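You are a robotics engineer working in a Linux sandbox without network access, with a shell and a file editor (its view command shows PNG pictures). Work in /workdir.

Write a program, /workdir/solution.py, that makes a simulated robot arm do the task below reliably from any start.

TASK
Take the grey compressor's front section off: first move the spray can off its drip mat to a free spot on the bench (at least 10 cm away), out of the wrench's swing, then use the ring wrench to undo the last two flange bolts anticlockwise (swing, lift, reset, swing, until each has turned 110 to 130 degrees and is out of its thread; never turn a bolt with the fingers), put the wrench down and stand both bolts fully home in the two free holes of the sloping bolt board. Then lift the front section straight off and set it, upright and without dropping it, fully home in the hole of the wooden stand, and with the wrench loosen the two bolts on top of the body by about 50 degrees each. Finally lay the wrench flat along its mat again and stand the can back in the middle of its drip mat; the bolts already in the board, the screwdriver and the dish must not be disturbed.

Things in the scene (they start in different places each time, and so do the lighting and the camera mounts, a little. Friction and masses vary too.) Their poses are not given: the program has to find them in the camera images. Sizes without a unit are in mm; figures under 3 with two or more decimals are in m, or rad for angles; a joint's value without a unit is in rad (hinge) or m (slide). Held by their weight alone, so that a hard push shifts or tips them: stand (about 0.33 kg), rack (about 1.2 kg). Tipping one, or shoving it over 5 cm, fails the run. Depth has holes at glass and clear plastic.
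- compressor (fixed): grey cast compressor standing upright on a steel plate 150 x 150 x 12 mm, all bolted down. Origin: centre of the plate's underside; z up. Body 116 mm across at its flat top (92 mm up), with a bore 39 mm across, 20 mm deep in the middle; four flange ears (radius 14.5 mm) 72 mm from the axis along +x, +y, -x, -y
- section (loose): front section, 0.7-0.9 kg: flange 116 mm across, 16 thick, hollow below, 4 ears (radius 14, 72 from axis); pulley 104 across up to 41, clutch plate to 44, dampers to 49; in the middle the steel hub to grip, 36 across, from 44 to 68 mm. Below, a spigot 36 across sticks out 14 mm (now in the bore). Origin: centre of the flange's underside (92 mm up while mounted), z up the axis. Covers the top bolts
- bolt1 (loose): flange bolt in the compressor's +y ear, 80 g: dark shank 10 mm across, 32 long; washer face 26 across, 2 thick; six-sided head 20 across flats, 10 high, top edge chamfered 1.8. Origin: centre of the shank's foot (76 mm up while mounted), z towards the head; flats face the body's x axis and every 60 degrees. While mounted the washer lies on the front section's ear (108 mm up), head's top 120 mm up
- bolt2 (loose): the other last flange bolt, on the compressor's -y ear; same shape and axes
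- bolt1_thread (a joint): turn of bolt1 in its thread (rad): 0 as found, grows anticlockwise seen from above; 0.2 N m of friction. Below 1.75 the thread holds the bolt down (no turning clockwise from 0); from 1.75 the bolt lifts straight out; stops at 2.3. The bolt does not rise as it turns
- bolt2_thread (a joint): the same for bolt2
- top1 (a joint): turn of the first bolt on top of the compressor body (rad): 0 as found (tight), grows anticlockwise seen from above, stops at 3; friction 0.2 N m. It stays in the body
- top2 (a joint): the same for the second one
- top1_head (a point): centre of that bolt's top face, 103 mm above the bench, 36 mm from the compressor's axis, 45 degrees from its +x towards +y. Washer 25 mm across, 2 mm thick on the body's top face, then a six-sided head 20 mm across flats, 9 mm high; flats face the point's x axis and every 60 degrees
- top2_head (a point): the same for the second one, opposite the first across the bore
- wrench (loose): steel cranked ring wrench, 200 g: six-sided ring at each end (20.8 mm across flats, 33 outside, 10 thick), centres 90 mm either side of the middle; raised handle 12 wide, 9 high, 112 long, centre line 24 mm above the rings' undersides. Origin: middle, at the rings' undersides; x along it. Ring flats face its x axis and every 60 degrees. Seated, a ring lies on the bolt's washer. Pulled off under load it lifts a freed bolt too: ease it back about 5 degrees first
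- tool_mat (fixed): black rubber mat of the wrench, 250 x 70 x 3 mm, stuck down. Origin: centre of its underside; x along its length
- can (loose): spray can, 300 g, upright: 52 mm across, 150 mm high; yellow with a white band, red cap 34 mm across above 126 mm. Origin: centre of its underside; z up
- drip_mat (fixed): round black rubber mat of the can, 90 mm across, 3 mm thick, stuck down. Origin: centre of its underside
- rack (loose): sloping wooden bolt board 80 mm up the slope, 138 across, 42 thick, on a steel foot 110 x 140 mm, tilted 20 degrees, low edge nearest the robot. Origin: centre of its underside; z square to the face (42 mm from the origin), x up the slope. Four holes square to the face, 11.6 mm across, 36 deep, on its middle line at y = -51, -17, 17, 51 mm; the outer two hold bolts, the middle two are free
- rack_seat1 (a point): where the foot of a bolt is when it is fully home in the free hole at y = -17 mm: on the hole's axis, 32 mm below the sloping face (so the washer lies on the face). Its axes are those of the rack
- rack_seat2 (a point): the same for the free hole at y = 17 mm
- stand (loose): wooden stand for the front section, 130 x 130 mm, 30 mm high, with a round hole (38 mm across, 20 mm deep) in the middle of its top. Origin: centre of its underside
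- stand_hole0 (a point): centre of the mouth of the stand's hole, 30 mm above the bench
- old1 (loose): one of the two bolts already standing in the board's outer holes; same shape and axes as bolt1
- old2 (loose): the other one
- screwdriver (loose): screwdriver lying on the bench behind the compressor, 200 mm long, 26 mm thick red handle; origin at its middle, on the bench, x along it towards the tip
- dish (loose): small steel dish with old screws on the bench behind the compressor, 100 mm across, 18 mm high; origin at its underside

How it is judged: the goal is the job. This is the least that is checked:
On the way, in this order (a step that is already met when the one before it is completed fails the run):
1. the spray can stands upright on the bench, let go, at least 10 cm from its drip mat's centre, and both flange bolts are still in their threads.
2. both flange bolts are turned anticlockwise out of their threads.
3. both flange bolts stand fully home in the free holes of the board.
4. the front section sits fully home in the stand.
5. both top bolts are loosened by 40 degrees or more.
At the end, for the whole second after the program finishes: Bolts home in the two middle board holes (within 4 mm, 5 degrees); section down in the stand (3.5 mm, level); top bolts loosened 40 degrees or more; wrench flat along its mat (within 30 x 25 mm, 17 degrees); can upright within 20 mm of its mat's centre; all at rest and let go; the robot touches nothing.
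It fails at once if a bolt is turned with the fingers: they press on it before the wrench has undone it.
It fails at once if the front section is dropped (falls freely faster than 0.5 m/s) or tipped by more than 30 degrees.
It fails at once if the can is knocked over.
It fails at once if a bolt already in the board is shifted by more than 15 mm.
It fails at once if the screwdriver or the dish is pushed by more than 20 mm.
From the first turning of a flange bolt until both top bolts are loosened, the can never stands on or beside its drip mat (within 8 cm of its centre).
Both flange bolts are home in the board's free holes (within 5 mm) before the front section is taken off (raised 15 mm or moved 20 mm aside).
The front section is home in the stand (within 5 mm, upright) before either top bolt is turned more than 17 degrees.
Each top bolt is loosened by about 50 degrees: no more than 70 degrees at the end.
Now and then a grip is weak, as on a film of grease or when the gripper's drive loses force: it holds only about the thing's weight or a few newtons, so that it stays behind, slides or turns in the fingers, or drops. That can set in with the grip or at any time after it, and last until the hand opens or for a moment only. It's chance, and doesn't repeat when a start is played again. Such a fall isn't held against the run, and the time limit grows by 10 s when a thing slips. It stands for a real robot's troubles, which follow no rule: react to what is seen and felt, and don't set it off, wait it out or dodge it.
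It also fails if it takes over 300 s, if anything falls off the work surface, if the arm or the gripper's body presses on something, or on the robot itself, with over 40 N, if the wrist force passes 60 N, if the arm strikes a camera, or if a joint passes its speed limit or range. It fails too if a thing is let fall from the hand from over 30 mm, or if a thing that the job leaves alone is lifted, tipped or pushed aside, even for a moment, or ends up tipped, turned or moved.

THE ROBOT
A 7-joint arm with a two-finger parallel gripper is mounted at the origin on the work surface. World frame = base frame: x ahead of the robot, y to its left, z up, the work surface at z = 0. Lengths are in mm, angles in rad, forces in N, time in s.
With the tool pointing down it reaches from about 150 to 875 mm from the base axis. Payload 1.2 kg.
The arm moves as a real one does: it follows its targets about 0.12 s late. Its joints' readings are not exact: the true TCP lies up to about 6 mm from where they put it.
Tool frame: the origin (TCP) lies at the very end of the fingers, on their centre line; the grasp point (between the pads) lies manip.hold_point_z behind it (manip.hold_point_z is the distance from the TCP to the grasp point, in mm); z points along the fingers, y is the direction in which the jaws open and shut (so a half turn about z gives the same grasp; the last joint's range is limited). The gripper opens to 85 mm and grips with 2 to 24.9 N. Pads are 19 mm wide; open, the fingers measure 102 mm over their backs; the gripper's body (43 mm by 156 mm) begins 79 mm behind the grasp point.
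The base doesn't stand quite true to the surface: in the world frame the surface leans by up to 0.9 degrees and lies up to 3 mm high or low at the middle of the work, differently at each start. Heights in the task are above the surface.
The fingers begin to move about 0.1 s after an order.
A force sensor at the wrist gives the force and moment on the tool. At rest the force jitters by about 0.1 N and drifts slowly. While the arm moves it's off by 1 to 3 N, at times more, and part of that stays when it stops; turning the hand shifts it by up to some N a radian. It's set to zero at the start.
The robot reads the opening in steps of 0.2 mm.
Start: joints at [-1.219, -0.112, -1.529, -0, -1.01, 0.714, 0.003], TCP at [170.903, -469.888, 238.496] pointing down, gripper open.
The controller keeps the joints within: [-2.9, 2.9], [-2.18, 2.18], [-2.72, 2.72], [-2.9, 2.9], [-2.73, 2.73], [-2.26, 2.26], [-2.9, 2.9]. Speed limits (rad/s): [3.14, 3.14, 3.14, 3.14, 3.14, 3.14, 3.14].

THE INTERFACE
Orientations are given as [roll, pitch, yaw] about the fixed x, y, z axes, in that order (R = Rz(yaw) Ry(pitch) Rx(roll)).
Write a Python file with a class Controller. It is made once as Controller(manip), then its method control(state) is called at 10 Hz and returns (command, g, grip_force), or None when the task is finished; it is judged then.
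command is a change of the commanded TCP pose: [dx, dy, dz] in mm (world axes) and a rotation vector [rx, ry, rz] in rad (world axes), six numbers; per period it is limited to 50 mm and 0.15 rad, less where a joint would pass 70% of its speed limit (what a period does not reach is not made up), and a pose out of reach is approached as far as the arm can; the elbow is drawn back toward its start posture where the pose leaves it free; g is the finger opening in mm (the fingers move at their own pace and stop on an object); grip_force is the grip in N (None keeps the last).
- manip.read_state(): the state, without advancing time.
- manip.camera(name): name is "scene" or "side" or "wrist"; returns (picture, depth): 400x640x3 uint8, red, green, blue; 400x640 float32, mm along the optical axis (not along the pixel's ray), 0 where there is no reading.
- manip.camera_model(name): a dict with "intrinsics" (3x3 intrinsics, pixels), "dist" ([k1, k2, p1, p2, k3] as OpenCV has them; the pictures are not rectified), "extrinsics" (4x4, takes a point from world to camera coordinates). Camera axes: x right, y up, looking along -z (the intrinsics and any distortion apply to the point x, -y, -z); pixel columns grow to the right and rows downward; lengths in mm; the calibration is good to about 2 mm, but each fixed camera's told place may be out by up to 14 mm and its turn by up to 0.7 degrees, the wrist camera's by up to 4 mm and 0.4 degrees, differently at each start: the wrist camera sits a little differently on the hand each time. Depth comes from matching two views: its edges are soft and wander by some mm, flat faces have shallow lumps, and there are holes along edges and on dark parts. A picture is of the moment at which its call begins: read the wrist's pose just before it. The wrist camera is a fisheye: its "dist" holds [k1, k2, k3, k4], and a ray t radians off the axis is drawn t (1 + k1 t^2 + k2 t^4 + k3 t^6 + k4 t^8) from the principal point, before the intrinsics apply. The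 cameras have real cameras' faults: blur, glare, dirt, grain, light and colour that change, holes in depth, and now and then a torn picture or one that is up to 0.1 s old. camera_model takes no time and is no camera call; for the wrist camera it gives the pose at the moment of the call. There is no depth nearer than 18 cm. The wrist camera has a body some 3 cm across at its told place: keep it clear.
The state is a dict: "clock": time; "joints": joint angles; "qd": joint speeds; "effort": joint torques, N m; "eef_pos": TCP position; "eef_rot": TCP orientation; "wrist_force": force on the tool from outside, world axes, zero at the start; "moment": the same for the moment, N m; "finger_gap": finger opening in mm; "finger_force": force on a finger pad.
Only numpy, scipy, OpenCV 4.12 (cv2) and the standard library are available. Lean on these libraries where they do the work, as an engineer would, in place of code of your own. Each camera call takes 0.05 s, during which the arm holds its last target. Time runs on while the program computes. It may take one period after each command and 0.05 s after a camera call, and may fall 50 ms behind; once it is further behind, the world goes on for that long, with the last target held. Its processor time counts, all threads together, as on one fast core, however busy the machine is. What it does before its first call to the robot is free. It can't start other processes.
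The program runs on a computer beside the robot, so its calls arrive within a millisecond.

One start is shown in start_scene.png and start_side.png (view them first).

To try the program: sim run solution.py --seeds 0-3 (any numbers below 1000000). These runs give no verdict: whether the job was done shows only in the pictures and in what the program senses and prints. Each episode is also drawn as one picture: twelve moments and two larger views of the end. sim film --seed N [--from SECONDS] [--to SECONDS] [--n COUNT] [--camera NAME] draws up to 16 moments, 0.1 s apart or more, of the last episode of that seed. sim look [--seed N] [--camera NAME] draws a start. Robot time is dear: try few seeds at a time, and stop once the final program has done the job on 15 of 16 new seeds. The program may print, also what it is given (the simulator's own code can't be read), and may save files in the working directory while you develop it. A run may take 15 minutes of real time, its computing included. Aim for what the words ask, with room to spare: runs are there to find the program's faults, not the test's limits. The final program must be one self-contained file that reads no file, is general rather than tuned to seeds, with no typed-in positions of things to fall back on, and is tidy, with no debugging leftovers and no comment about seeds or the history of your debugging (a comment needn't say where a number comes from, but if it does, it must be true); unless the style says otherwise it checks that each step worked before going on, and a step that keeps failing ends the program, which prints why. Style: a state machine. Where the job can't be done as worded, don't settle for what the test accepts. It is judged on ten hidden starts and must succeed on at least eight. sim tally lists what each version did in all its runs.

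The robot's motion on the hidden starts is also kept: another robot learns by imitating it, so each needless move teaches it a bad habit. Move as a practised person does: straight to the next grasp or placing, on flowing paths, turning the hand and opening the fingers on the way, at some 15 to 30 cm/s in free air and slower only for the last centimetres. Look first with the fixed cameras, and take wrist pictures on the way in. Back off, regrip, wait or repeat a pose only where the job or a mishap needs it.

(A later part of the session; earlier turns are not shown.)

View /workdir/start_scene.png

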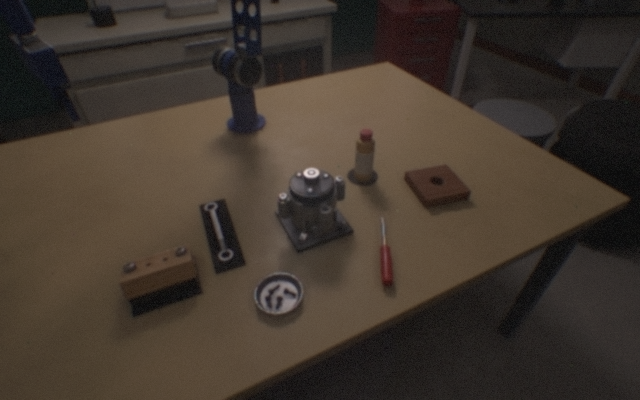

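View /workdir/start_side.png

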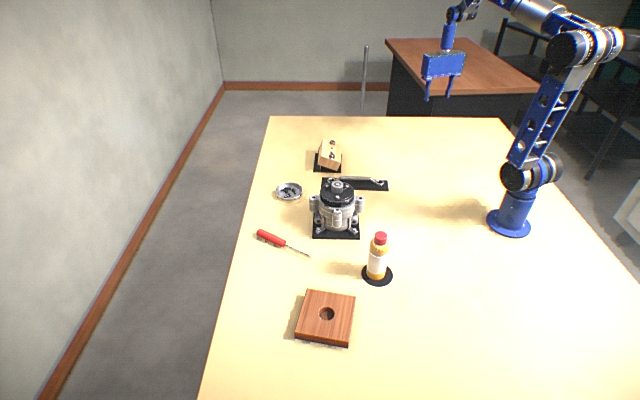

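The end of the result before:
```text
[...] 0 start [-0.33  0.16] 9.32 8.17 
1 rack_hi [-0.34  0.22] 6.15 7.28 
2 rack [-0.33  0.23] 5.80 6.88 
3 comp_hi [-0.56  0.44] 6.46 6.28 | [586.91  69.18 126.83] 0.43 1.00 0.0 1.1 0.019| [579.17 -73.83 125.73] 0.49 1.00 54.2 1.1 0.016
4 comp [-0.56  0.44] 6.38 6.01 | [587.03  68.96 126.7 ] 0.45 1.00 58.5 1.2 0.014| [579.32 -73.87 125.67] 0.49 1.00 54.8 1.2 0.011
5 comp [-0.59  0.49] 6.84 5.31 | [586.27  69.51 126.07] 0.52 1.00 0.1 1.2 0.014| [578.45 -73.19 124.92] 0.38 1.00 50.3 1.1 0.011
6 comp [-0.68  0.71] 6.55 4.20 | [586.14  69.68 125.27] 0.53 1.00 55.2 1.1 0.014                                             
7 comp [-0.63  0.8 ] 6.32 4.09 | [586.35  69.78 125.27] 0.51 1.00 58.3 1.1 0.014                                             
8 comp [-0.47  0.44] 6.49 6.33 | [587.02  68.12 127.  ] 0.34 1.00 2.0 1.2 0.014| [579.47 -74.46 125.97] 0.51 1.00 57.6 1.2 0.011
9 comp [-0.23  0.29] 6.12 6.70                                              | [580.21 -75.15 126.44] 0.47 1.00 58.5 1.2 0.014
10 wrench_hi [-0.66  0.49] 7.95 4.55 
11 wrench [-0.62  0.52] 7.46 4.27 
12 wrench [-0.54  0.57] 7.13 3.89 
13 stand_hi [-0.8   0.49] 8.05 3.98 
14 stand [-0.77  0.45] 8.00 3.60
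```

```bash
cd /workdir; df -h . | tail -1
cat > src/a_head.py <<'E'
"""Takes the front section off the compressor: a state machine on top of vision and motion helpers.

Lengths are in mm, angles in rad, forces in N and moments in N m.
"""
from collections import Counter, deque, namedtuple
from dataclasses import dataclass
from functools import cached_property

import cv2
import numpy as np
from numpy.linalg import inv, norm
from scipy import ndimage
from scipy.spatial.transform import Rotation

DEG = np.pi / 180

# The robot
PERIOD = 0.1
START_POSITION, START_HEADING = (170.903, -469.888, 238.496), -1.222
FAST, CARRY, NEAR, GLANCE, CREEP = 280.0, 220.0, 90.0, 45.0, 20.0    # mm/s
ACCELERATION = 650.0
TURN_LEVER = 200.0          # mm of path that one radian of turning counts for
FULL_GRIP = 24.9
FULL_GAP = 85.0

# The things; heights are above each thing's own origin
MAT_THICKNESS = 3.0
CAN_HEIGHT, CAN_WIDTH = 150.0, 52.0
BODY_TOP, CLUTCH_TOP, HUB_TOP, HUB_WIDTH = 92.0, 136.0, 160.0, 36.0
EAR_RADIUS, FLANGE_BOLT_TOP = 72.0, 120.0
TOP_BOLT_RADIUS, TOP_BOLT_TOP = 36.0, 103.0
BOLT_LENGTH, SHANK_LENGTH, BOLT_FLATS = 44.0, 32.0, 20.0
SPOT_RADIUS = 4.5           # the dark spot in the middle of a bolt's head
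SPIGOT_LENGTH, STAND_HEIGHT = 14.0, 30.0
RING_OFFSET, HANDLE_HEIGHT, HANDLE_WIDTH = 90.0, 24.0, 12.0
RING_PLAY = 4.25 * DEG      # free turn of a ring on a head, each way from the middle
RACK_SLOPE = 20 * DEG
SIXTH = 60 * DEG
E
cat > src/d_find.py <<'E'


# ---------------------------------------------------------------- the hand in its own camera

def gripper_blocks(gap):
    """Convex point sets, in the tool frame, that together contain the gripper."""
    blocks = [[(x, y, z) for x in (-22, 22) for y in (y0, y0 + 40) for z in (-88, -110)]
              for y0 in (-80, -40, 0, 40)]
    profile = ((0, 0), (8, 0), (0, -28), (14, -52), (5, -90), (13, -90))
    for side in (-1, 1):
        blocks.append([(x, side * (gap / 2 + y), z) for x in (-9.5, 9.5) for y, z in profile])
        blocks.append([(x, side * (gap / 2 + y), z) for x in (-15, 15) for y in (5, 36) for z in (-78, -95)])
    return blocks


def find_fingers(view):
    """The hand's pose as the wrist camera sees it, from the open fingers against the bench."""
    edges = (((-9.2, 3.0, -0.5), (-9.2, 7.5, -0.5)), ((-8.8, 7.3, -2), (-8.8, 7.45, -28)),
             ((-8.8, 9.4, -33), (-8.8, 13.85, -50)), ((-8.8, 12.45, -55), (-8.8, 11.0, -73)),
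             ((8.8, 6.1, -65), (8.8, 6.45, -55)), ((8.8, 7.65, -51), (8.8, 4.6, -38)),
             ((8.0, 0.4, -26), (8.0, 0.4, -3)), ((7.5, 0.4, 0), (-7.5, 0.4, 0)))
    outline = np.vstack([polyline((np.array(edge) + (0, view.gap / 2, 0)) * (1, side, 1), side, 1.5, 1.0)
                         for edge in edges for side in (-1, 1)])
    outline[:, 2] -= 1.5
    return view.fit(outline, view.hand, (4, 4, 4, 0.005, 0.005, 0.008), (14, 9, 5, 3, 2))


# ---------------------------------------------------------------- finding things: fixed cameras

def survey(view):
    """Rough poses on the bench of the things that one fixed camera can make out, and all raised points."""
    points = view.cloud
    points = points[(points[:, 0] > 150) & (points[:, 0] < 880) & (np.abs(points[:, 1]) < 650)]
    plane = fit_plane(points, np.abs(points[:, 2]) < 35, (15, 8, 5))
    points[:, 2] -= points[:, :2] @ plane[:2] + plane[2]
    raised = points[(points[:, 2] > 14) & (points[:, 2] < 190)]
    found = {}
    for blob in sorted(blobs(raised, 5.0, 60), key=len):
        top = np.percentile(blob[:, 2], 97)
        centre, length, width, direction = rectangle(blob[blob[:, 2] > 0.55 * top])
        summit = np.median(blob[blob[:, 2] > top - 8], 0)[:2]
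        if top > 120 and width > 100:
            found["compressor"] = upright((*summit, 0))
        elif top > 120 and width < 85:
            found["can"] = upright((*summit, 0))
        elif 50 < top < 110 and 115 < length < 180:
            found["rack"] = upright((*centre, 0), wrap(direction + np.pi / 2, np.pi))
        elif 24 < top < 42 and width > 115 and length < 170:
            found["stand"] = upright((*centre, 0), direction)
    mat = find_dark_mat(view, plane)
    if mat is not None:
        found["tool_mat"] = mat
    return found, raised


def blobs(points, cell, least):
    """Split points into groups that touch when seen from above."""
    if len(points) < least:
        return []
    index = ((points[:, :2] - points[:, :2].min(0)) / cell).astype(int)
    grid = np.zeros(index.max(0) + 1, np.uint8)
    grid[tuple(index.T)] = 1
    labels = ndimage.label(cv2.dilate(grid, np.ones((2, 2), np.uint8)))[0][tuple(index.T)]
    return [points[labels == k] for k in np.flatnonzero(np.bincount(labels) >= least)]


def find_dark_mat(view, plane):
    """The best match on the bench for the wrench's mat: a dark oblong with a light border."""
    cell, half, middle = 5.0, 500.0, np.array([500.0, 0.0])
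    bench = pose_of((*middle, plane @ (*middle, 1)), (plane[1], -plane[0], 0))
    grey = view.rectify(bench, half, cell)
    dark = np.clip(1 - grey / (cv2.medianBlur(grey.astype(np.uint8), 61) + 1.0), 0, 0.45).astype(np.float32)
    x, y = np.meshgrid(*2 * [np.arange(-31, 32) * cell])
    best, mat = 0.2, None
    for yaw in np.arange(-90, 90, 6) * DEG:
        outside = np.maximum(np.abs(x * np.cos(yaw) + y * np.sin(yaw)) - 125,
                             np.abs(y * np.cos(yaw) - x * np.sin(yaw)) - 35)
        inner, border = outside < 0, (outside > 3) & (outside < 18)
        _, score, _, place = cv2.minMaxLoc(cv2.filter2D(dark, -1, inner / inner.sum() - border / border.sum()))
        if score > best:
            best, mat = score, upright((*(middle - half + cell * np.array(place)), 0), yaw)
    return mat


# ---------------------------------------------------------------- finding things: wrist camera
# Each finder refines a guess and returns None if the thing is not there.

def trusted(fit, support):
    return fit.pose if fit.support >= support else None


def points_near(view, centre, radius, low, high):
    """Points within `radius` of the vertical through `centre`, between two heights above it."""
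    offset = view.cloud - centre
    return view.cloud[(offset[:, 0] ** 2 + offset[:, 1] ** 2 < radius ** 2)
                      & (offset[:, 2] > low) & (offset[:, 2] < high)]


def on_bench(view, position):
    """The point of the bench under a position that is roughly on it."""
    points = points_near(view, position, 170, -14, 14)[::4]
    if len(points) < 300:
        return np.array(position)
    plane = fit_plane(points, np.abs(points[:, 2] - np.percentile(points[:, 2], 35)) < 4, (2, 1.2, 1))
    return np.array([*position[:2], plane @ (*position[:2], 1)])


def find_spot(view, guess, radius, reach):
    """A dark round spot within `reach` of a pose's origin, in its x-y plane."""
    cell = radius / 9
    grey = np.log(cv2.GaussianBlur(view.rectify(guess, reach + 2 * radius, cell), (0, 0), 1.2) + 20)
    size = len(grey) - 36

    def ring(cells):
        corners = np.rint(18 + cells * along(np.arange(12) * 30 * DEG)).astype(int)
        return np.array([grey[y:y + size, x:x + size] for x, y, _ in corners])

    inner = ring(5)
    _, score, _, place = cv2.minMaxLoc(np.sort(ring(13) - inner, 0)[:6].mean(0) - inner.std(0))
    if score < 0.04:
        return None
    rough = guess @ pose_of((*(np.array(place) - size // 2) * cell, 0))
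    return trusted(view.fit(circle(0, radius, -1, 24), rough, (2, 2, 0, 0, 0, 0), (3, 2)), 0.5)


def find_can(view, guess):
    base = on_bench(view, guess[:3, 3])
    cap = points_near(view, base, 55, CAN_HEIGHT - 8, CAN_HEIGHT + 10)
    if len(cap) < 40:
        return None
    rough = upright((*rectangle(cap)[0], np.median(cap[:, 2]) - CAN_HEIGHT))
    return trusted(view.fit(circle(CAN_HEIGHT * UP, 17), rough, (4, 4, 0, 0, 0, 0)), 0.4)


def find_drip_mat(view, can):
    """The mat's top centre, from the part of its rim that shows round the can."""
    view.hide(apply(can, np.vstack([circle(z * UP, CAN_WIDTH / 2)[:, :3] for z in (0, CAN_HEIGHT)])))
    return trusted(view.fit(circle(0, 45, -1, 60), can, (8, 8, 0, 0, 0, 0), (16, 8, 3)), 0.5)


def ring_outline(x, shade):
    centre = np.array([x, 0, 10.0])
    towards_handle = np.pi * (x > 0)
    span = (towards_handle + 30 * DEG, towards_handle + 330 * DEG)
    return np.vstack([circle(centre, 16.5, shade, 40, span), hexagon(centre, 20.8, -shade)])


def wrench_outline(shade):
    sides = [polyline([(54 * s, 6 * s, 26), (-54 * s, 6 * s, 26)], shade, 4.0) for s in (1, -1)]
    return np.vstack([ring_outline(RING_OFFSET, shade), ring_outline(-RING_OFFSET, shade), *sides])


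def find_wrench(view, guess):
    """The wrench lying flat, from the ridge that its handle makes in depth and then from its edges."""
    base = on_bench(view, guess[:3, 3])
    for blob in blobs(points_near(view, base, 130, 21, 38), 3.0, 80):
        centre, length, width, direction = rectangle(blob)
        if 100 < length < 165 and width < 26:
            lying = MAT_THICKNESS
            rough = upright((*centre, base[2] + lying), nearest(direction, yaw_of(guess), np.pi))
            return trusted(view.fit(wrench_outline(1), rough, (5, 3, 0, 0, 0, 0.05)), 0.45)
    return None


def find_tool_mat(view, wrench):
    """The top centre of the mat on which the wrench lies."""
    return trusted(view.fit(box(125, 35, 0, -1), wrench, (12, 12, 0, 0, 0, 0.15), (22, 12, 5, 3)), 0.5)


def find_compressor(view, guess):
    """The assembled compressor: axis and height from the clutch plate, yaw from the two flange bolts."""
    base = on_bench(view, guess[:3, 3])
    plate = max(blobs(points_near(view, base, 85, CLUTCH_TOP - 5, CLUTCH_TOP + 3), 12.0, 300), key=len, default=None)
    if plate is None:
        return None
    base[:2] = cv2.minEnclosingCircle(plate[:, :2].astype(np.float32))[0]
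    ears = points_near(view, base, 90, 100, 125) - base
    ears = ears[norm(ears[:, :2], axis=1) > 66]
    if len(ears) < 50:
        return None
    yaw = np.angle(np.exp(4j * np.arctan2(ears[:, 1], ears[:, 0])).sum()) / 4
    for rough in (upright(base, yaw), upright(base, wrap(yaw + np.pi / 2, np.pi))):
        heads = [find_spot(view, rough @ pose_of((0, side * EAR_RADIUS, FLANGE_BOLT_TOP)), SPOT_RADIUS, 9)
                 for side in (1, -1)]
        if all(head is not None for head in heads):
            left, right = (head[:3, 3] for head in heads)
            if abs(norm(left - right) - 2 * EAR_RADIUS) < 3.5:
                return upright((left + right) / 2 - FLANGE_BOLT_TOP * UP, bearing(left - right) - np.pi / 2)
    return None


def rack_marks():
    holes = [circle(np.array([0, y, 0]), 5.8, -1, 28) for y in (-17, 17)]
    spots = [circle(np.array([0, y, BOLT_LENGTH - SHANK_LENGTH]), SPOT_RADIUS, -1, 8) for y in (-51, 51)]
    return np.vstack(holes + spots)


def level_with_face(view, face):
    """Shift the board's face along its normal onto the depth points."""
    local = apply(inv(face), points_near(view, face[:3, 3], 80, -25, 25))
    local = local[(np.abs(local) < (32, 45, 5)).all(1)]
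    return face @ pose_of(np.median(local[:, 2]) * UP) if len(local) > 150 else face


def find_rack(view, guess):
    """The centre of the board's sloping face, with the board's axes."""
    points = max(blobs(points_near(view, on_bench(view, guess[:3, 3]), 110, 36, 100), 4.0, 500), key=len, default=None)
    if points is None:
        return None
    slope = pose_of(rotvec=(0, -RACK_SLOPE, 0))
    depth = points @ (guess @ slope)[:3, 2]
    plane = fit_plane(points, np.abs(depth - np.median(depth)) < 5, (3, 2, 1.5))
    points = points[np.abs(points[:, :2] @ plane[:2] + plane[2] - points[:, 2]) < 2]
    centre, _, _, direction = rectangle(points)
    yaw = nearest(direction, bearing(plane), np.pi / 2)
    face = upright((*centre, plane @ (*centre, 1)), yaw) @ slope
    face = view.fit(np.vstack([rack_marks(), box(40, 69, 0)]), face, (4, 4, 0, 0, 0, 0.03)).pose
    return refine_rack(view, upright(face[:3, 3], bearing(face[:3, 1]) - np.pi / 2) @ slope)


def refine_rack(view, face):
    return trusted(view.fit(rack_marks(), level_with_face(view, face), (3, 3, 0, 0, 0, 0.005), (8, 4, 2)), 0.5)


def stand_outline(view, stand):
    """The hole's rim and the stand's silhouette: a side that faces the camera ends on the bench."""
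    eye = apply(inv(stand), view.camera[:3, 3])
    square = box(65, 65, STAND_HEIGHT)
    square[np.cross(square[:, 3:6], UP) @ eye > 65, 2] = 0
    return np.vstack([square, circle(STAND_HEIGHT * UP, 19, 0, 48)])


def find_stand(view, guess):
    base = on_bench(view, guess[:3, 3])
    top = max(blobs(points_near(view, base, 120, STAND_HEIGHT - 4, STAND_HEIGHT + 4), 3.0, 500), key=len, default=None)
    if top is None:
        return None
    centre, _, _, direction = rectangle(top)
    rough = upright((*centre, np.median(top[:, 2]) - STAND_HEIGHT), direction)
    return trusted(view.fit(stand_outline(view, rough), rough, (4, 4, 0.3, 0, 0, 0.04)), 0.5)
E
cat > src/e_arm.py <<'E'


# ---------------------------------------------------------------- the arm

class Setback(Exception):
    """A step did not work; `resume` is the state from which to try again."""

    def __init__(self, why, resume=None):
        super().__init__(why)
        self.resume = resume


class Slip(Setback):
    """The thing in the hand is no longer held as it should be."""


Leg = namedtuple("Leg", "pose speed blend", defaults=(FAST, 40.0))


def plan_path(start, legs, entry_speed, exit_speed):
    """One pose per period along straight legs with rounded corners and limited acceleration."""
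    knots = np.array([[*pose[:3, 3], *TURN_LEVER * turn_between(start, pose)]
                      for pose in [start] + [leg.pose for leg in legs]])
    spans = np.diff(knots, axis=0)
    lengths = norm(spans, axis=1) + 1e-9
    spans /= lengths[:, None]
    cuts = [0.0] + [min(leg.blend, 0.5 * a, 0.5 * b) for leg, a, b in zip(legs, lengths, lengths[1:])] + [0.0]
    path, limit = [knots[:1]], [[max(entry_speed, 1.0)]]
    for k, leg in enumerate(legs):
        begin, end = knots[k] + cuts[k] * spans[k], knots[k + 1] - cuts[k + 1] * spans[k]
        if norm(end - begin) > 1e-3:
            path.append(np.linspace(begin, end, 41)[1:])
            limit.append(np.full(40, leg.speed))
        if cuts[k + 1] > 1e-3:
            u = np.linspace(0, 1, 17)[1:, None]
            path.append(knots[k + 1] + cuts[k + 1] * (u ** 2 * spans[k + 1] - (1 - u) ** 2 * spans[k]))
            bend = norm(spans[k + 1] - spans[k]) + 1e-6
            pace = norm(u * spans[k + 1] + (1 - u) * spans[k], axis=1)
            limit.append(np.clip(pace * np.sqrt(2 * ACCELERATION * cuts[k + 1] / bend),
                                 CREEP, max(leg.speed, legs[k + 1].speed)))
    if len(path) == 1:
        return [legs[-1].pose]
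    path, speed = np.vstack(path), np.concatenate(limit)
    speed[-1] = max(exit_speed, 1.0)
    steps = norm(np.diff(path, axis=0), axis=1)
    for k in range(len(steps)):
        speed[k + 1] = min(speed[k + 1], np.sqrt(speed[k] ** 2 + 2 * ACCELERATION * steps[k]))
    for k in reversed(range(len(steps))):
        speed[k] = min(speed[k], np.sqrt(speed[k + 1] ** 2 + 2 * ACCELERATION * steps[k]))
    times = np.r_[0, np.cumsum(2 * steps / (speed[1:] + speed[:-1]))]
    ticks = np.linspace(0, times[-1], int(np.ceil(times[-1] / PERIOD)) + 1)[1:]
    samples = np.stack([np.interp(ticks, times, column) for column in path.T], 1)
    orientation = shifted(start, -start[:3, 3])
    return [pose_of(sample[:3], sample[3:] / TURN_LEVER) @ orientation for sample in samples]


class Arm:
    """Motion, grip and wrist camera. The moving methods are generators that yield one command a period."""

    def __init__(self, manip):
        self.manip = manip
        self.state = None
        self.target = hand_pose(START_POSITION, START_HEADING)
        self.speed = 0.0
        self.opening = FULL_GAP
        self.held_width = None
        self.mount_error = np.eye(4)
        self.lens = Lens(manip.camera_model("wrist"), 2)

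    @property
    def pose(self):
        return pose_of(self.state["eef_pos"], Rotation.from_euler("xyz", self.state["eef_rot"]).as_rotvec())

    @property
    def force(self):
        return np.array(self.state["wrist_force"])

    @property
    def moment(self):
        return np.array(self.state["moment"])

    def look(self):
        self.state = self.manip.read_state()
        told = inv(self.manip.camera_model("wrist")["extrinsics"]) @ FLIP
        hand = self.pose
        camera = hand @ self.mount_error @ inv(hand) @ told
        return View(self.lens, camera, *self.manip.camera("wrist"), hand, self.state["finger_gap"])

    def step(self, pose):
        change = np.r_[pose[:3, 3] - self.target[:3, 3], turn_between(self.target, pose)]
        change /= max(1.0, norm(change[:3]) / 45, norm(change[3:]) / 0.145)
        moved = pose_of(rotvec=change[3:]) @ self.target
        moved[:3, 3] = self.target[:3, 3] + change[:3]
        self.target, self.speed = moved, norm(change[:3]) / PERIOD
        yield change, self.opening, FULL_GRIP
        if self.held_width is not None and self.state["finger_gap"] < self.held_width - 3:
            raise Slip("it slid out of the fingers")

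    def hold(self, periods):
        for _ in range(periods):
            yield from self.step(self.target)

    def travel(self, *legs, exit_speed=0.0):
        for pose in plan_path(self.target, legs, self.speed, exit_speed):
            yield from self.step(pose)

    def line_up(self, goal, point, tolerance):
        """Go to a nearby pose and stay until `point` of the tool is on its line of approach."""
        yield from self.travel(Leg(goal, NEAR))
        for _ in range(12):
            if norm((apply(inv(goal) @ self.pose, point) - point)[:2]) < tolerance:
                break
            yield from self.step(goal)

    def press(self, goal, speed, touched):
        """Move straight to `goal` unless `touched` says to stop first; returns whether it did."""
        start, offset = self.target, goal[:3, 3] - self.target[:3, 3]
        count = int(np.ceil(norm(offset) / (speed * PERIOD)))
        for k in range(1, count + 3):
            yield from self.step(shifted(start, offset * min(k / count, 1)))
            if touched():
                direction = offset / norm(offset)
                lead = (self.target - self.pose)[:3, 3] @ direction
                yield from self.step(shifted(self.target, -lead * direction))
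                return True
        return False

    def feeler(self, limit):
        """A test for the force against the fingertips having grown by `limit` since now."""
        rest = self.force
        return lambda: (rest - self.force) @ self.target[:3, 2] > limit

    def grip(self, width):
        """Close on a thing of the given width."""
        self.opening = 0.0
        for k in range(15):
            before = self.state["finger_gap"]
            yield from self.hold(1)
            if k >= 2 and before - self.state["finger_gap"] < 0.5:
                break
        if abs(self.state["finger_gap"] - width) > 3.5:
            raise Slip(f"the fingers closed to {self.state['finger_gap']:.1f} mm instead of {width:.0f}")
        self.held_width = width

    def release(self, opening):
        self.held_width, self.opening = None, opening
        clear = min(opening - 1.5, self.state["finger_gap"] + 8)
        for _ in range(8):
            yield from self.hold(1)
            if self.state["finger_gap"] > clear:
                break
E
cat > src/f_job.py <<'E'


# ---------------------------------------------------------------- the job

@dataclass
class Bolt:
    head: np.ndarray            # centre of its top face
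    flats: float                # direction of a flat, as found
    outward: float              # direction from the compressor's axis to the bolt
    head_height: float
    free_swing: float           # how far the wrench's handle may point away from `outward`
    goal: float
    turned: float = 0.0


class Controller:
    def __init__(self, manip):
        self.manip = manip
        self.arm = Arm(manip)
        self.departure = []
        self.machine = self.run()

    def control(self, state):
        self.arm.state = state
        return next(self.machine, None)

    def run(self):
        try:
            yield from self.look_around()
            yield from self.fetch_can()
            yield from self.set_can(self.parking_spot())
            yield from self.fetch_wrench()
            yield from self.locate_compressor()
            for b in self.flange_bolts:
                for k in range(2):
                    yield from self.seat_ring(b)
                    yield from self.swing(b)
            yield from self.lay_wrench()
            for b, y in zip(self.flange_bolts[::-1], (-17, 17)):
                yield from self.fetch_bolt(b)
                yield from self.stand_bolt(y * self.rack_side)
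            yield from self.fetch_section()
            yield from self.set_section()
            yield from self.fetch_wrench()
            for b in self.top_bolts:
                yield from self.seat_ring(b)
                yield from self.swing(b)
            yield from self.lay_wrench()
            yield from self.fetch_can()
            yield from self.set_can(self.drip_mat)
            yield from self.go()
        except Setback as e:
            print("FAIL", e)

    def go(self, *legs, exit_speed=0.0):
        """Travel along the legs, after those with which the last state wants its place left."""
        legs, self.departure = (*self.departure, *legs), []
        yield from self.arm.travel(*legs, exit_speed=exit_speed)

    def sight(self, what, finder):
        for _ in range(3):
            self.view = self.arm.look()
            found = finder(self.view)
            if found is not None:
                return found
            yield from self.arm.hold(1)
        raise Setback(f"cannot see the {what}")

    def look_around(self):
        view = self.arm.look()
        fit = find_fingers(view)
        self.arm.mount_error = inv(fit.pose) @ view.hand
        print('mount', self.arm.mount_error[:3, 3], fit.support)
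        surveys = []
        for name in ("scene", "side"):
            model = self.manip.camera_model(name)
            surveys.append(survey(View(Lens(model, 1), inv(model["extrinsics"]) @ FLIP, *self.manip.camera(name))))
            print({k: (v[:2, 3].round(), round(yaw_of(v) / DEG)) for k, v in surveys[-1][0].items()})
        self.rough = {**surveys[1][0], **surveys[0][0]}
        self.raised = np.vstack([s[1] for s in surveys])
        self.can, self.wrench = self.rough["can"], self.rough["tool_mat"]
        self.drip_mat = self.tool_mat = self.rack = None
        self.rack_side = np.sign(self.rough["rack"][1, 3] - self.rough["compressor"][1, 3])
        yield from ()

    def parking_spot(self):
        mat, compressor = self.drip_mat[:3, 3], self.rough["compressor"][:3, 3]
        spots = np.vstack([mat + r * along(np.arange(0, 360, 10) * DEG) for r in (135, 160, 185, 210)])
        room = norm(spots[:, None, :2] - self.raised[::10, :2], axis=2)
        room = np.partition(room, 2, axis=1)[:, 2]
        reach = norm(spots[:, :2], axis=1)
        margin = np.min([room - 150, norm(spots - compressor, axis=1) - 340, reach - 330, 620 - reach], 0)
        return upright(spots[np.argmax(np.minimum(margin, 10) - 0.1 * norm(spots - mat, axis=1))])

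    def fetch_can(self):
        arm = self.arm
        arm.opening = FULL_GAP
        above = self.can[:3, 3] + (CAN_HEIGHT + 60) * UP
        back = (arm.target[:3, 3] - above) * (1, 1, 0)
        yield from self.go(Leg(hand_pose(above + 25 * back / max(norm(back), 25), 0)), exit_speed=GLANCE)
        self.can = yield from self.sight("can", lambda view: find_can(view, self.can))
        if self.drip_mat is None:
            self.drip_mat = find_drip_mat(self.view, self.can)
            print('can', self.can[:3, 3], self.drip_mat[:3, 3])
        grasp = hand_pose(self.can[:3, 3] + 85 * UP, 0)
        yield from self.go(Leg(shifted(grasp, 75 * UP), FAST, 15), Leg(grasp, 160))
        yield from arm.grip(CAN_WIDTH)
        self.in_hand = inv(arm.pose) @ self.can

    def set_can(self, place):
        arm = self.arm
        goal = hand_pose(place[:3, 3] + self.in_hand[2, 3] * UP, 0)
        yield from self.go(Leg(shifted(arm.target, 24 * UP), NEAR, 12), Leg(shifted(goal, 24 * UP), CARRY, 12),
                           Leg(shifted(goal, 4 * UP), NEAR), exit_speed=CREEP)
        t = yield from arm.press(shifted(goal, -10 * UP), CREEP, arm.feeler(2.5))
        print('can down', t, (arm.pose - goal)[:3, 3])
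        self.can = upright((arm.pose @ self.in_hand)[:3, 3])
        yield from arm.release(FULL_GAP)
        self.departure = [Leg(shifted(arm.target, 110 * UP), FAST, 30)]

    def fetch_wrench(self):
        arm = self.arm
        hold = pose_of((5, 0, HANDLE_HEIGHT - self.manip.hold_point_z)) @ DOWN
        yield from self.go(Leg(shifted(self.wrench @ hold, 175 * UP)), Leg(shifted(self.wrench @ hold, 95 * UP)), exit_speed=GLANCE)
        arm.opening = 36
        self.wrench = yield from self.sight("wrench", lambda view: find_wrench(view, self.wrench))
        if self.tool_mat is None:
            self.tool_mat = find_tool_mat(self.view, self.wrench)
        grasp = self.wrench @ hold
        yield from self.go(Leg(shifted(grasp, 35 * UP), FAST, 15), Leg(grasp, NEAR))
        yield from arm.grip(HANDLE_WIDTH)
        self.in_hand = inv(arm.pose) @ self.wrench
        print('wrench', self.in_hand[:3, 3], turn_between(DOWN, self.in_hand) / DEG)
        self.in_hand[1, 3] = 0
        view = arm.look()
        fit = view.fit(wrench_outline(1), view.hand @ self.in_hand, (3, 1, 0.3, 0, 0, 0.02))
        self.in_hand = inv(view.hand) @ fit.pose
        print('wrench', self.in_hand[:3, 3], turn_between(DOWN, self.in_hand) / DEG, fit.support)
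        self.departure = [Leg(shifted(arm.target, 165 * UP), CARRY, 70)]
        self.ring_over = None

    def locate_compressor(self):
        rough = self.rough["compressor"]
        side = np.sign(self.wrench[1, 3] - rough[1, 3])
        yield from self.go(Leg(hand_pose(rough[:3, 3] + (-55, 10 * side, HUB_TOP + 45), 0), CARRY), exit_speed=GLANCE)
        self.compressor = yield from self.sight("compressor", lambda view: find_compressor(view, rough))
        axis, yaw = self.compressor[:3, 3], yaw_of(self.compressor)
        print('comp', axis, yaw / DEG)
        self.flange_bolts = [Bolt(axis + EAR_RADIUS * along(a) + FLANGE_BOLT_TOP * UP, yaw, a, 10, 105 * DEG, 120 * DEG)
                             for a in (yaw - side * np.pi / 2, yaw + side * np.pi / 2)]
        self.top_bolts = [Bolt(axis + TOP_BOLT_RADIUS * along(a) + TOP_BOLT_TOP * UP, yaw, a, 9, 150 * DEG, 50 * DEG)
                          for a in (yaw + 45 * DEG, yaw - 135 * DEG)]

    def ring_at(self, position, yaw):
        """The hand's pose that puts the underside of the working ring at `position`."""
        return upright(position, yaw) @ pose_of((-RING_OFFSET, 0, 0)) @ inv(self.in_hand)

    def ring_now(self):
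        return self.arm.pose @ self.in_hand @ pose_of((RING_OFFSET, 0, 0))

    def seat_ring(self, bolt):
        arm = self.arm
        sweep = min(bolt.goal - bolt.turned, SIXTH) + RING_PLAY
        now = yaw_of(self.ring_now())
        options = wrap(bolt.flats + bolt.turned + SIXTH * np.arange(6))
        options = options[np.abs(wrap(options + sweep / 2 + np.pi - bolt.outward)) < bolt.free_swing - sweep / 2]
        yaw = min(options, key=lambda a: abs(a + sweep / 2))
        hover = bolt.head + 8 * UP
        if self.ring_over is bolt:
            legs = [Leg(self.ring_at(hover, a), FAST) for a in np.linspace(now, yaw, 5)[1:]]
        else:
            high = bolt.head + (58 if bolt.head_height == 10 else 22) * UP
            if self.ring_over is not None:
                self.departure.append(Leg(self.ring_at((*self.ring_over.head[:2], high[2]), now), CARRY, 20))
            legs = [Leg(self.ring_at(high, yaw), FAST, 25), Leg(self.ring_at(hover, yaw), 150)]
        yield from self.go(*legs)
        yield from arm.hold(1)
        self.ring_over = bolt
        spot = yield from self.sight("bolt", lambda view: find_spot(view, upright(bolt.head), SPOT_RADIUS, 5))
        view = self.view
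        fit = view.fit(wrench_outline(0), view.hand @ self.in_hand, (1, 0.3, 0.3, 0, 0.01, 0.005), (6, 3, 2))
        m = inv(view.hand) @ fit.pose
        print('spot', spot[:3, 3] - bolt.head, 'ring', apply(m, (90, 0, 0)), apply(self.in_hand, (90, 0, 0)), round(fit.support, 2))
        bolt.head = spot[:3, 3]
        ring = apply(self.in_hand, (RING_OFFSET, 0, 0))
        yield from arm.line_up(self.ring_at(bolt.head + 3 * UP, yaw), ring, 0.8)
        rest = arm.moment
        t = yield from arm.press(self.ring_at(bolt.head - (bolt.head_height + 2) * UP, yaw), CREEP,
                                 lambda: abs((arm.moment - rest) @ arm.target[:3, 1]) > 0.15)
        print('seat', t, self.ring_now()[:3, 3] - bolt.head)
        arm.look()
        if (self.ring_now()[:3, 3] - bolt.head)[2] > -5:
            raise Setback('not seated')

    def swing(self, bolt):
        arm = self.arm
        ring = arm.target @ self.in_hand @ pose_of((RING_OFFSET, 0, 0))
        centre, start = ring[:3, 3] + 0.7 * UP, yaw_of(ring)
        turn = min(bolt.goal - bolt.turned, SIXTH)
        end = start + turn + RING_PLAY
        u = np.linspace(0, 1, 19)[1:]
        for yaw in start + (end - start) * u * u * (3 - 2 * u):
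            yield from arm.step(self.ring_at(centre, yaw))
        yield from arm.hold(1)
        arm.look()
        print('swung', (yaw_of(self.ring_now()) - start) / DEG)
        bolt.turned += turn
        for yaw in (end - 2.5 * DEG, end - 5 * DEG, end - 5 * DEG):
            yield from arm.step(self.ring_at(centre, yaw))
        self.departure = [Leg(self.ring_at(bolt.head + 8 * UP, yaw), 60, 4)]

    def lay_wrench(self):
        arm = self.arm
        goal = self.tool_mat @ inv(self.in_hand)
        last = self.departure[-1].pose
        up = shifted(last, 15 * UP)
        yield from self.go(Leg(up, CARRY, 10), Leg(shifted(goal, (up[2, 3] - goal[2, 3]) * UP), FAST, 60), Leg(shifted(goal, 5 * UP), CARRY), exit_speed=CREEP)
        t = yield from arm.press(shifted(goal, -5 * UP), CREEP, arm.feeler(2.5))
        print('wrench down', t, (arm.pose - goal)[:3, 3])
        self.wrench = self.tool_mat
        yield from arm.release(36)
        self.departure = [Leg(shifted(arm.target, 165 * UP), FAST, 70)]

    def fetch_bolt(self, bolt):
        arm = self.arm
        arm.opening = 34
        heading = nearest(bolt.flats + bolt.turned + np.pi / 2, bolt.flats + self.rack_side * np.pi / 2, SIXTH)
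        yield from self.go(Leg(hand_pose(bolt.head + 68 * UP, heading), FAST, 25), Leg(hand_pose(bolt.head + 30 * UP, heading)), exit_speed=CREEP)
        spot = yield from self.sight("bolt", lambda view: find_spot(view, upright(bolt.head), SPOT_RADIUS, 6))
        print('bolt', spot[:3, 3] - bolt.head)
        grasp = hand_pose(spot[:3, 3] - 8.5 * UP, heading)
        yield from arm.line_up(grasp, (0, 0, 0), 1.0)
        yield from arm.grip(BOLT_FLATS)
        spot2 = yield from self.sight("bolt", lambda view: find_spot(view, spot, SPOT_RADIUS, 3))
        self.head_in_hand = apply(inv(arm.pose), spot2[:3, 3])
        print('bolt held', self.head_in_hand, apply(inv(arm.pose), spot[:3, 3]), apply(inv(arm.pose), bolt.head), arm.state['finger_gap'])
        far = np.sin(bolt.outward) * self.rack_side < 0
        self.departure = [Leg(shifted(arm.target, 34 * UP), NEAR, 0.1), Leg(shifted(arm.target, (105 if far else 65) * UP), CARRY, 20)]
        if far:
            self.departure.append(Leg(shifted(self.departure[-1].pose, -150 * along(bolt.outward)), CARRY))

    def stand_bolt(self, y):
        arm = self.arm
        turn = upright((0, 0, 0), self.rack_side * np.pi / 2) @ DOWN
        foot = self.head_in_hand + (0, 0, BOLT_LENGTH)

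        def foot_at(face, place):
            return face @ pose_of(place) @ turn @ pose_of(-foot)

        if self.rack is None:
            face = self.rough["rack"] @ pose_of((0, 0, 68), (0, -RACK_SLOPE, 0))
            yield from self.go(Leg(foot_at(face, (0, -55 * self.rack_side, 55)), CARRY), exit_speed=GLANCE)
            self.rack = yield from self.sight("board", lambda view: find_rack(view, self.rough["rack"]))
            print('rack', self.rack[:3, 3], yaw_of(self.rack) / DEG)
        else:
            self.departure.append(Leg(foot_at(self.rack, (0, y - 40 * self.rack_side, 50)), CARRY))
        yield from self.go(Leg(foot_at(self.rack, (0, y - 8 * self.rack_side, 25)), CARRY))
        yield from arm.hold(1)
        self.rack = yield from self.sight("board", lambda view: refine_rack(view, self.rack))
        spot = find_spot(self.view, self.view.hand @ pose_of(self.head_in_hand) @ DOWN, SPOT_RADIUS, 3)
        print('rack', self.rack[:3, 3], yaw_of(self.rack) / DEG, spot is not None and apply(inv(self.view.hand), spot[:3, 3]))
        for dx, dy in [(0, 0)] + list(1.3 * along(np.arange(6) * SIXTH)[:, :2]):
            yield from arm.line_up(foot_at(self.rack, (dx, y + dy, 3)), foot, 0.4)
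            t = yield from arm.press(foot_at(self.rack, (dx, y + dy, -5)), CREEP, arm.feeler(2.5))
            print('enter', t, apply(inv(self.rack) @ arm.pose, foot))
            if not t:
                break
            arm.look()
        else:
            raise Setback('no hole')
        feel = arm.feeler(4)
        yield from arm.travel(Leg(foot_at(self.rack, (dx, y + dy, -27)), 50), exit_speed=CREEP)
        t = yield from arm.press(foot_at(self.rack, (dx, y + dy, -35)), CREEP, feel)
        print('home', t, apply(inv(self.rack) @ arm.pose, foot))
        yield from arm.release(34)
        out = arm.target @ pose_of((0, 0, -30))
        self.departure = [Leg(out, FAST, 15), Leg(shifted(out, (0, -60 * self.rack_side, 90)), FAST)]

    def fetch_section(self):
        arm = self.arm
        arm.opening = 56
        axis = self.compressor[:3, 3]
        yield from self.go(Leg(hand_pose(axis + (-10, 0, HUB_TOP + 30), 0)), exit_speed=CREEP)
        outline = np.vstack([circle(68 * UP, 17.5, 1), circle(41 * UP, 52, 0, 60)])
        view = arm.look()
        fit = view.fit(outline, shifted(self.compressor, BODY_TOP * UP), (3, 3, 0, 0, 0, 0))
        print('section', fit.pose[:3, 3] - axis, fit.support)
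        grasp = hand_pose(fit.pose[:3, 3] + 51 * UP, 0)
        yield from self.go(Leg(shifted(grasp, 25 * UP), FAST, 10), Leg(shifted(grasp, 5 * UP), NEAR), exit_speed=GLANCE)
        yield from arm.line_up(grasp, (0, 0, 0), 1.0)
        yield from arm.grip(HUB_WIDTH)
        view = arm.look()
        fit = view.fit(outline, fit.pose, (3, 3, 0, 0, 0, 0))
        self.in_hand = inv(view.hand) @ fit.pose
        print('section', self.in_hand[:3, 3], fit.support)
        self.departure = [Leg(shifted(arm.target, 18 * UP), 45, 0.1), Leg(shifted(arm.target, 45 * UP), NEAR, 12)]

    def set_section(self):
        arm = self.arm
        rough = self.rough["stand"]
        high = self.departure[-1].pose
        way = (rough - high)[:3, 3] * (1, 1, 0)
        yield from self.go(Leg(shifted(high, way * (1 - 150 / norm(way))), CARRY), exit_speed=GLANCE)

        def hide(view):
            s = view.hand @ self.in_hand
            view.hide(apply(s, np.vstack([circle(0, 59)[:, :3], circle(42 * UP, 53)[:, :3]])))
            for a in np.arange(4) * np.pi / 2:
                view.hide(apply(s, np.vstack([circle(r * along(a) + z * UP, 15, 0, 12)[:, :3] for z in (0, 16) for r in (55, 72)])))
            return view
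        stand = yield from self.sight("stand", lambda view: find_stand(hide(view), rough))
        print('stand', stand[:3, 3])
        tip = apply(self.in_hand, -SPIGOT_LENGTH * UP)

        def tip_at(h, d=(0, 0)):
            return hand_pose(stand[:3, 3] + (*d, STAND_HEIGHT + h), 0) @ pose_of(-tip)
        yield from self.go(Leg(tip_at(45), CARRY), Leg(tip_at(10), NEAR))
        yield from arm.hold(1)
        view = hide(arm.look())
        fit = view.fit(stand_outline(view, stand), stand, (2, 2, 0, 0, 0, 0.005), (8, 4, 2))
        stand = fit.pose
        print('stand', stand[:3, 3], fit.support)
        for d in [(0, 0)] + list(1.6 * along(np.arange(6) * SIXTH)[:, :2]):
            yield from arm.line_up(tip_at(3, d), tip, 0.4)
            t = yield from arm.press(tip_at(-18, d), CREEP, arm.feeler(4))
            h = apply(arm.pose, tip) - stand[:3, 3] - STAND_HEIGHT * UP
            print('enter', t, h)
            if h[2] < -10:
                break
            arm.look()
        else:
            raise Setback('no hole')
        yield from arm.release(56)
        self.departure = [Leg(shifted(arm.target, 60 * UP), FAST, 30)]
E
cat > dev/log.py <<'E'

# ---- dev logging
import pickle as _pk, builtins as _b, time as _t, traceback as _tb
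np.set_printoptions(suppress=True,linewidth=200,precision=2)
_C=Controller; _S={}
def print(*a):
    _b.print('%6.1f'%_S.get('t',0),*a); _w(('print',_S.get('t',0),' '.join(map(str,a))))
def _w(x):
    _pk.dump(x,_S['f']); _S['f'].flush()
_vi=View.__init__
def _init(s,lens,camera,picture,depth,hand=None,gap=None):
    _vi(s,lens,camera,picture,depth,hand,gap); _S['n']=s.n=_S.get('n',-1)+1
    _w(('view',s.n,_S.get('t',0),dict(intrinsics=lens.matrix,dist=lens.dist),camera,picture,(depth*20).clip(0,65535).astype('u2'),hand,gap))
View.__init__=_init
_vf=View.fit
def _fit(s,outline,guess,*a,**k):
    r=_vf(s,outline,guess,*a,**k); _w(('fit',s.n,outline,guess,r.pose,r.support)); return r
View.fit=_fit
class Controller(_C):
    def __init__(s,m):
        k='%d'%abs(m.camera_model('scene')['extrinsics'][0][3]*1000)
        _S['f']=open('/workdir/data/r_%s.pkl'%k,'wb'); _b.print('LOG',k); _C.__init__(s,m)
    def control(s,st):
        _S['t']=st['clock']; _w(('st',st,s.arm.target,s.arm.opening))
        try: return _C.control(s,st)
        except Exception: _b.print(_tb.format_exc()); return None
E
cat > dev/go.sh <<'E'
#!/bin/bash
cd /workdir; cat src/*.py > solution.py; cat solution.py dev/log.py $2 > dev/run.py
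sim run dev/run.py --seeds $1 > data/out.txt 2>&1
python3 - <<'P'
import re,os
t=open('/workdir/data/out.txt').read()
for blk in re.split(r'(?m)^(?=seed \d+:)',t):
    m=re.match(r'seed (\d+):',blk);k=re.search(r'LOG (\d+)',blk)
    if m and k: os.replace(f'/workdir/data/r_{k[1]}.pkl',f'/workdir/data/run{m[1]}.pkl');open(f'/workdir/data/out{m[1]}.txt','w').write(blk)
print(t)
P
E
chmod +x dev/go.sh
cat > dev/lib.py <<'E'
import sys,pickle,glob,time
for f in sorted(glob.glob('/workdir/src/*.py')): exec(open(f).read())
np.set_printoptions(suppress=True,linewidth=220,precision=2)
_L={}
def load(seed):
    f=open(f'/workdir/data/run{seed}.pkl','rb');V=[];S=[];P=[]
    while 1:
        try: r=pickle.load(f)
        except Exception: break
        if r[0]=='view':
            k=r[3]['intrinsics'][0,0]
            if k not in _L: _L[k]=Lens(r[3],2 if r[7] is not None else 1)
            v=View(_L[k],r[4],r[5],r[6].astype('f4')/20,r[7],r[8]);v.t=r[2];v.n=r[1];v.fits=[];V.append(v)
        elif r[0]=='fit': V[r[1]].fits.append(r[2:])
        elif r[0]=='st': S.append(r[1:])
        else: P.append(r[1:])
    return V,S,P
def draw(v,fits=None):
    im=v.picture[...,::-1];im=(255*(im/255.)**.75).astype('u1').copy()
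    for k,(o,g,p,s) in enumerate(v.fits if fits is None else fits):
        for u in v.project(apply(p,o[:,:3])):
            if 0<=u[0]<639 and 0<=u[1]<399: im[int(u[1]+.5),int(u[0]+.5)]=[(0,255,0),(0,0,255),(255,255,0)][k%3]
    return cv2.putText(im,'%d t=%.1f '%(v.n,v.t)+' '.join('%.2f'%f[3] for f in v.fits),(5,392),0,.55,(255,255,255),1)
def sheet(ims,cols=3,name='a'):
    ims=list(ims);ims+=[ims[0]*0]*(-len(ims)%cols)
    cv2.imwrite(f'/workdir/pics/{name}.png',np.vstack([np.hstack(ims[i:i+cols]) for i in range(0,len(ims),cols)]))
def hand(st): return pose_of(st['eef_pos'],Rotation.from_euler('xyz',st['eef_rot']).as_rotvec())
def trace(S,a,b):
    f=lambda v,p=1:' '.join(f'%{p+4}.{p}f'%x for x in v)
    for st,T,g in S:
        if a<=st['clock']<=b:
            H=hand(st);R=(H@DOWN)[:3,:3].T
            print('%.2f'%st['clock'],f(H[:3,3]),'h%.1f'%(heading_of(H)/DEG),'|e',f(R@(H-T)[:3,3]),'|r',f(R@turn_between(T,H)/DEG),'|F',f(R@st['wrist_force']),'|M',f(R@st['moment'],2),'|%.1f %.1f'%(st['finger_gap'],st['finger_force']))
if __name__=='__main__':
    V,S,P=load(sys.argv[2]);a,b=map(float,sys.argv[3:5])
    if sys.argv[1]=='tr': trace(S,a,b)
    else: sheet([draw(v) for v in V if a<=v.t<=b and v.hand is not None][:15])
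E
time dev/go.sh 4
```

```text
/dev/vda        252G  2.1G   80G   3% /
seed 4: ran (18.86 s, 0.66 s of it while the program computed)
  peaks (forces smoothed over 0.04 s; joint_speed as a share of its limit): {'wrist_N': 3.76, 'joint_speed': 0.45}
  printed:
    LOG 249984
       0.1 mount [0. 0. 0.] 0.0
       0.1 {'can': (array([471., 197.]), 0), 'rack': (array([580., 382.]), -5), 'stand': (array([ 575., -355.]), 5), 'compressor': (array([593.,  -2.]), 0), 'tool_mat': (array([ 515., -215.]), 0)}
       0.1 {'stand': (array([ 588., -369.]), 95), 'can': (array([472., 202.]), 0), 'compressor': (array([595.,  -1.]), 0), 'rack': (array([590., 354.]), -5), 'tool_mat': (array([ 520., -225.]), 0)}
       3.9 can [471.77 208.39   4.86] [474.28 215.04   4.86]
       7.9 can down True [ 0.84  0.58 -2.5 ]
      13.2 wrench [ 5.35  1.7  12.88] [-0.25  0.06 -0.19]
      13.2 wrench [ 5.9   1.08 12.82] [-0.25  0.06 -0.01] 0.5887850467289719
      15.2 comp [595.6   11.5    1.88] -10.190743602947027
      17.6 FAIL cannot see the bolt
seed 4 drawn, picture: /workdir/pics/film_14_4.png
1 run


real	0m56.391s
user	0m0.079s
sys	0m0.056s
```

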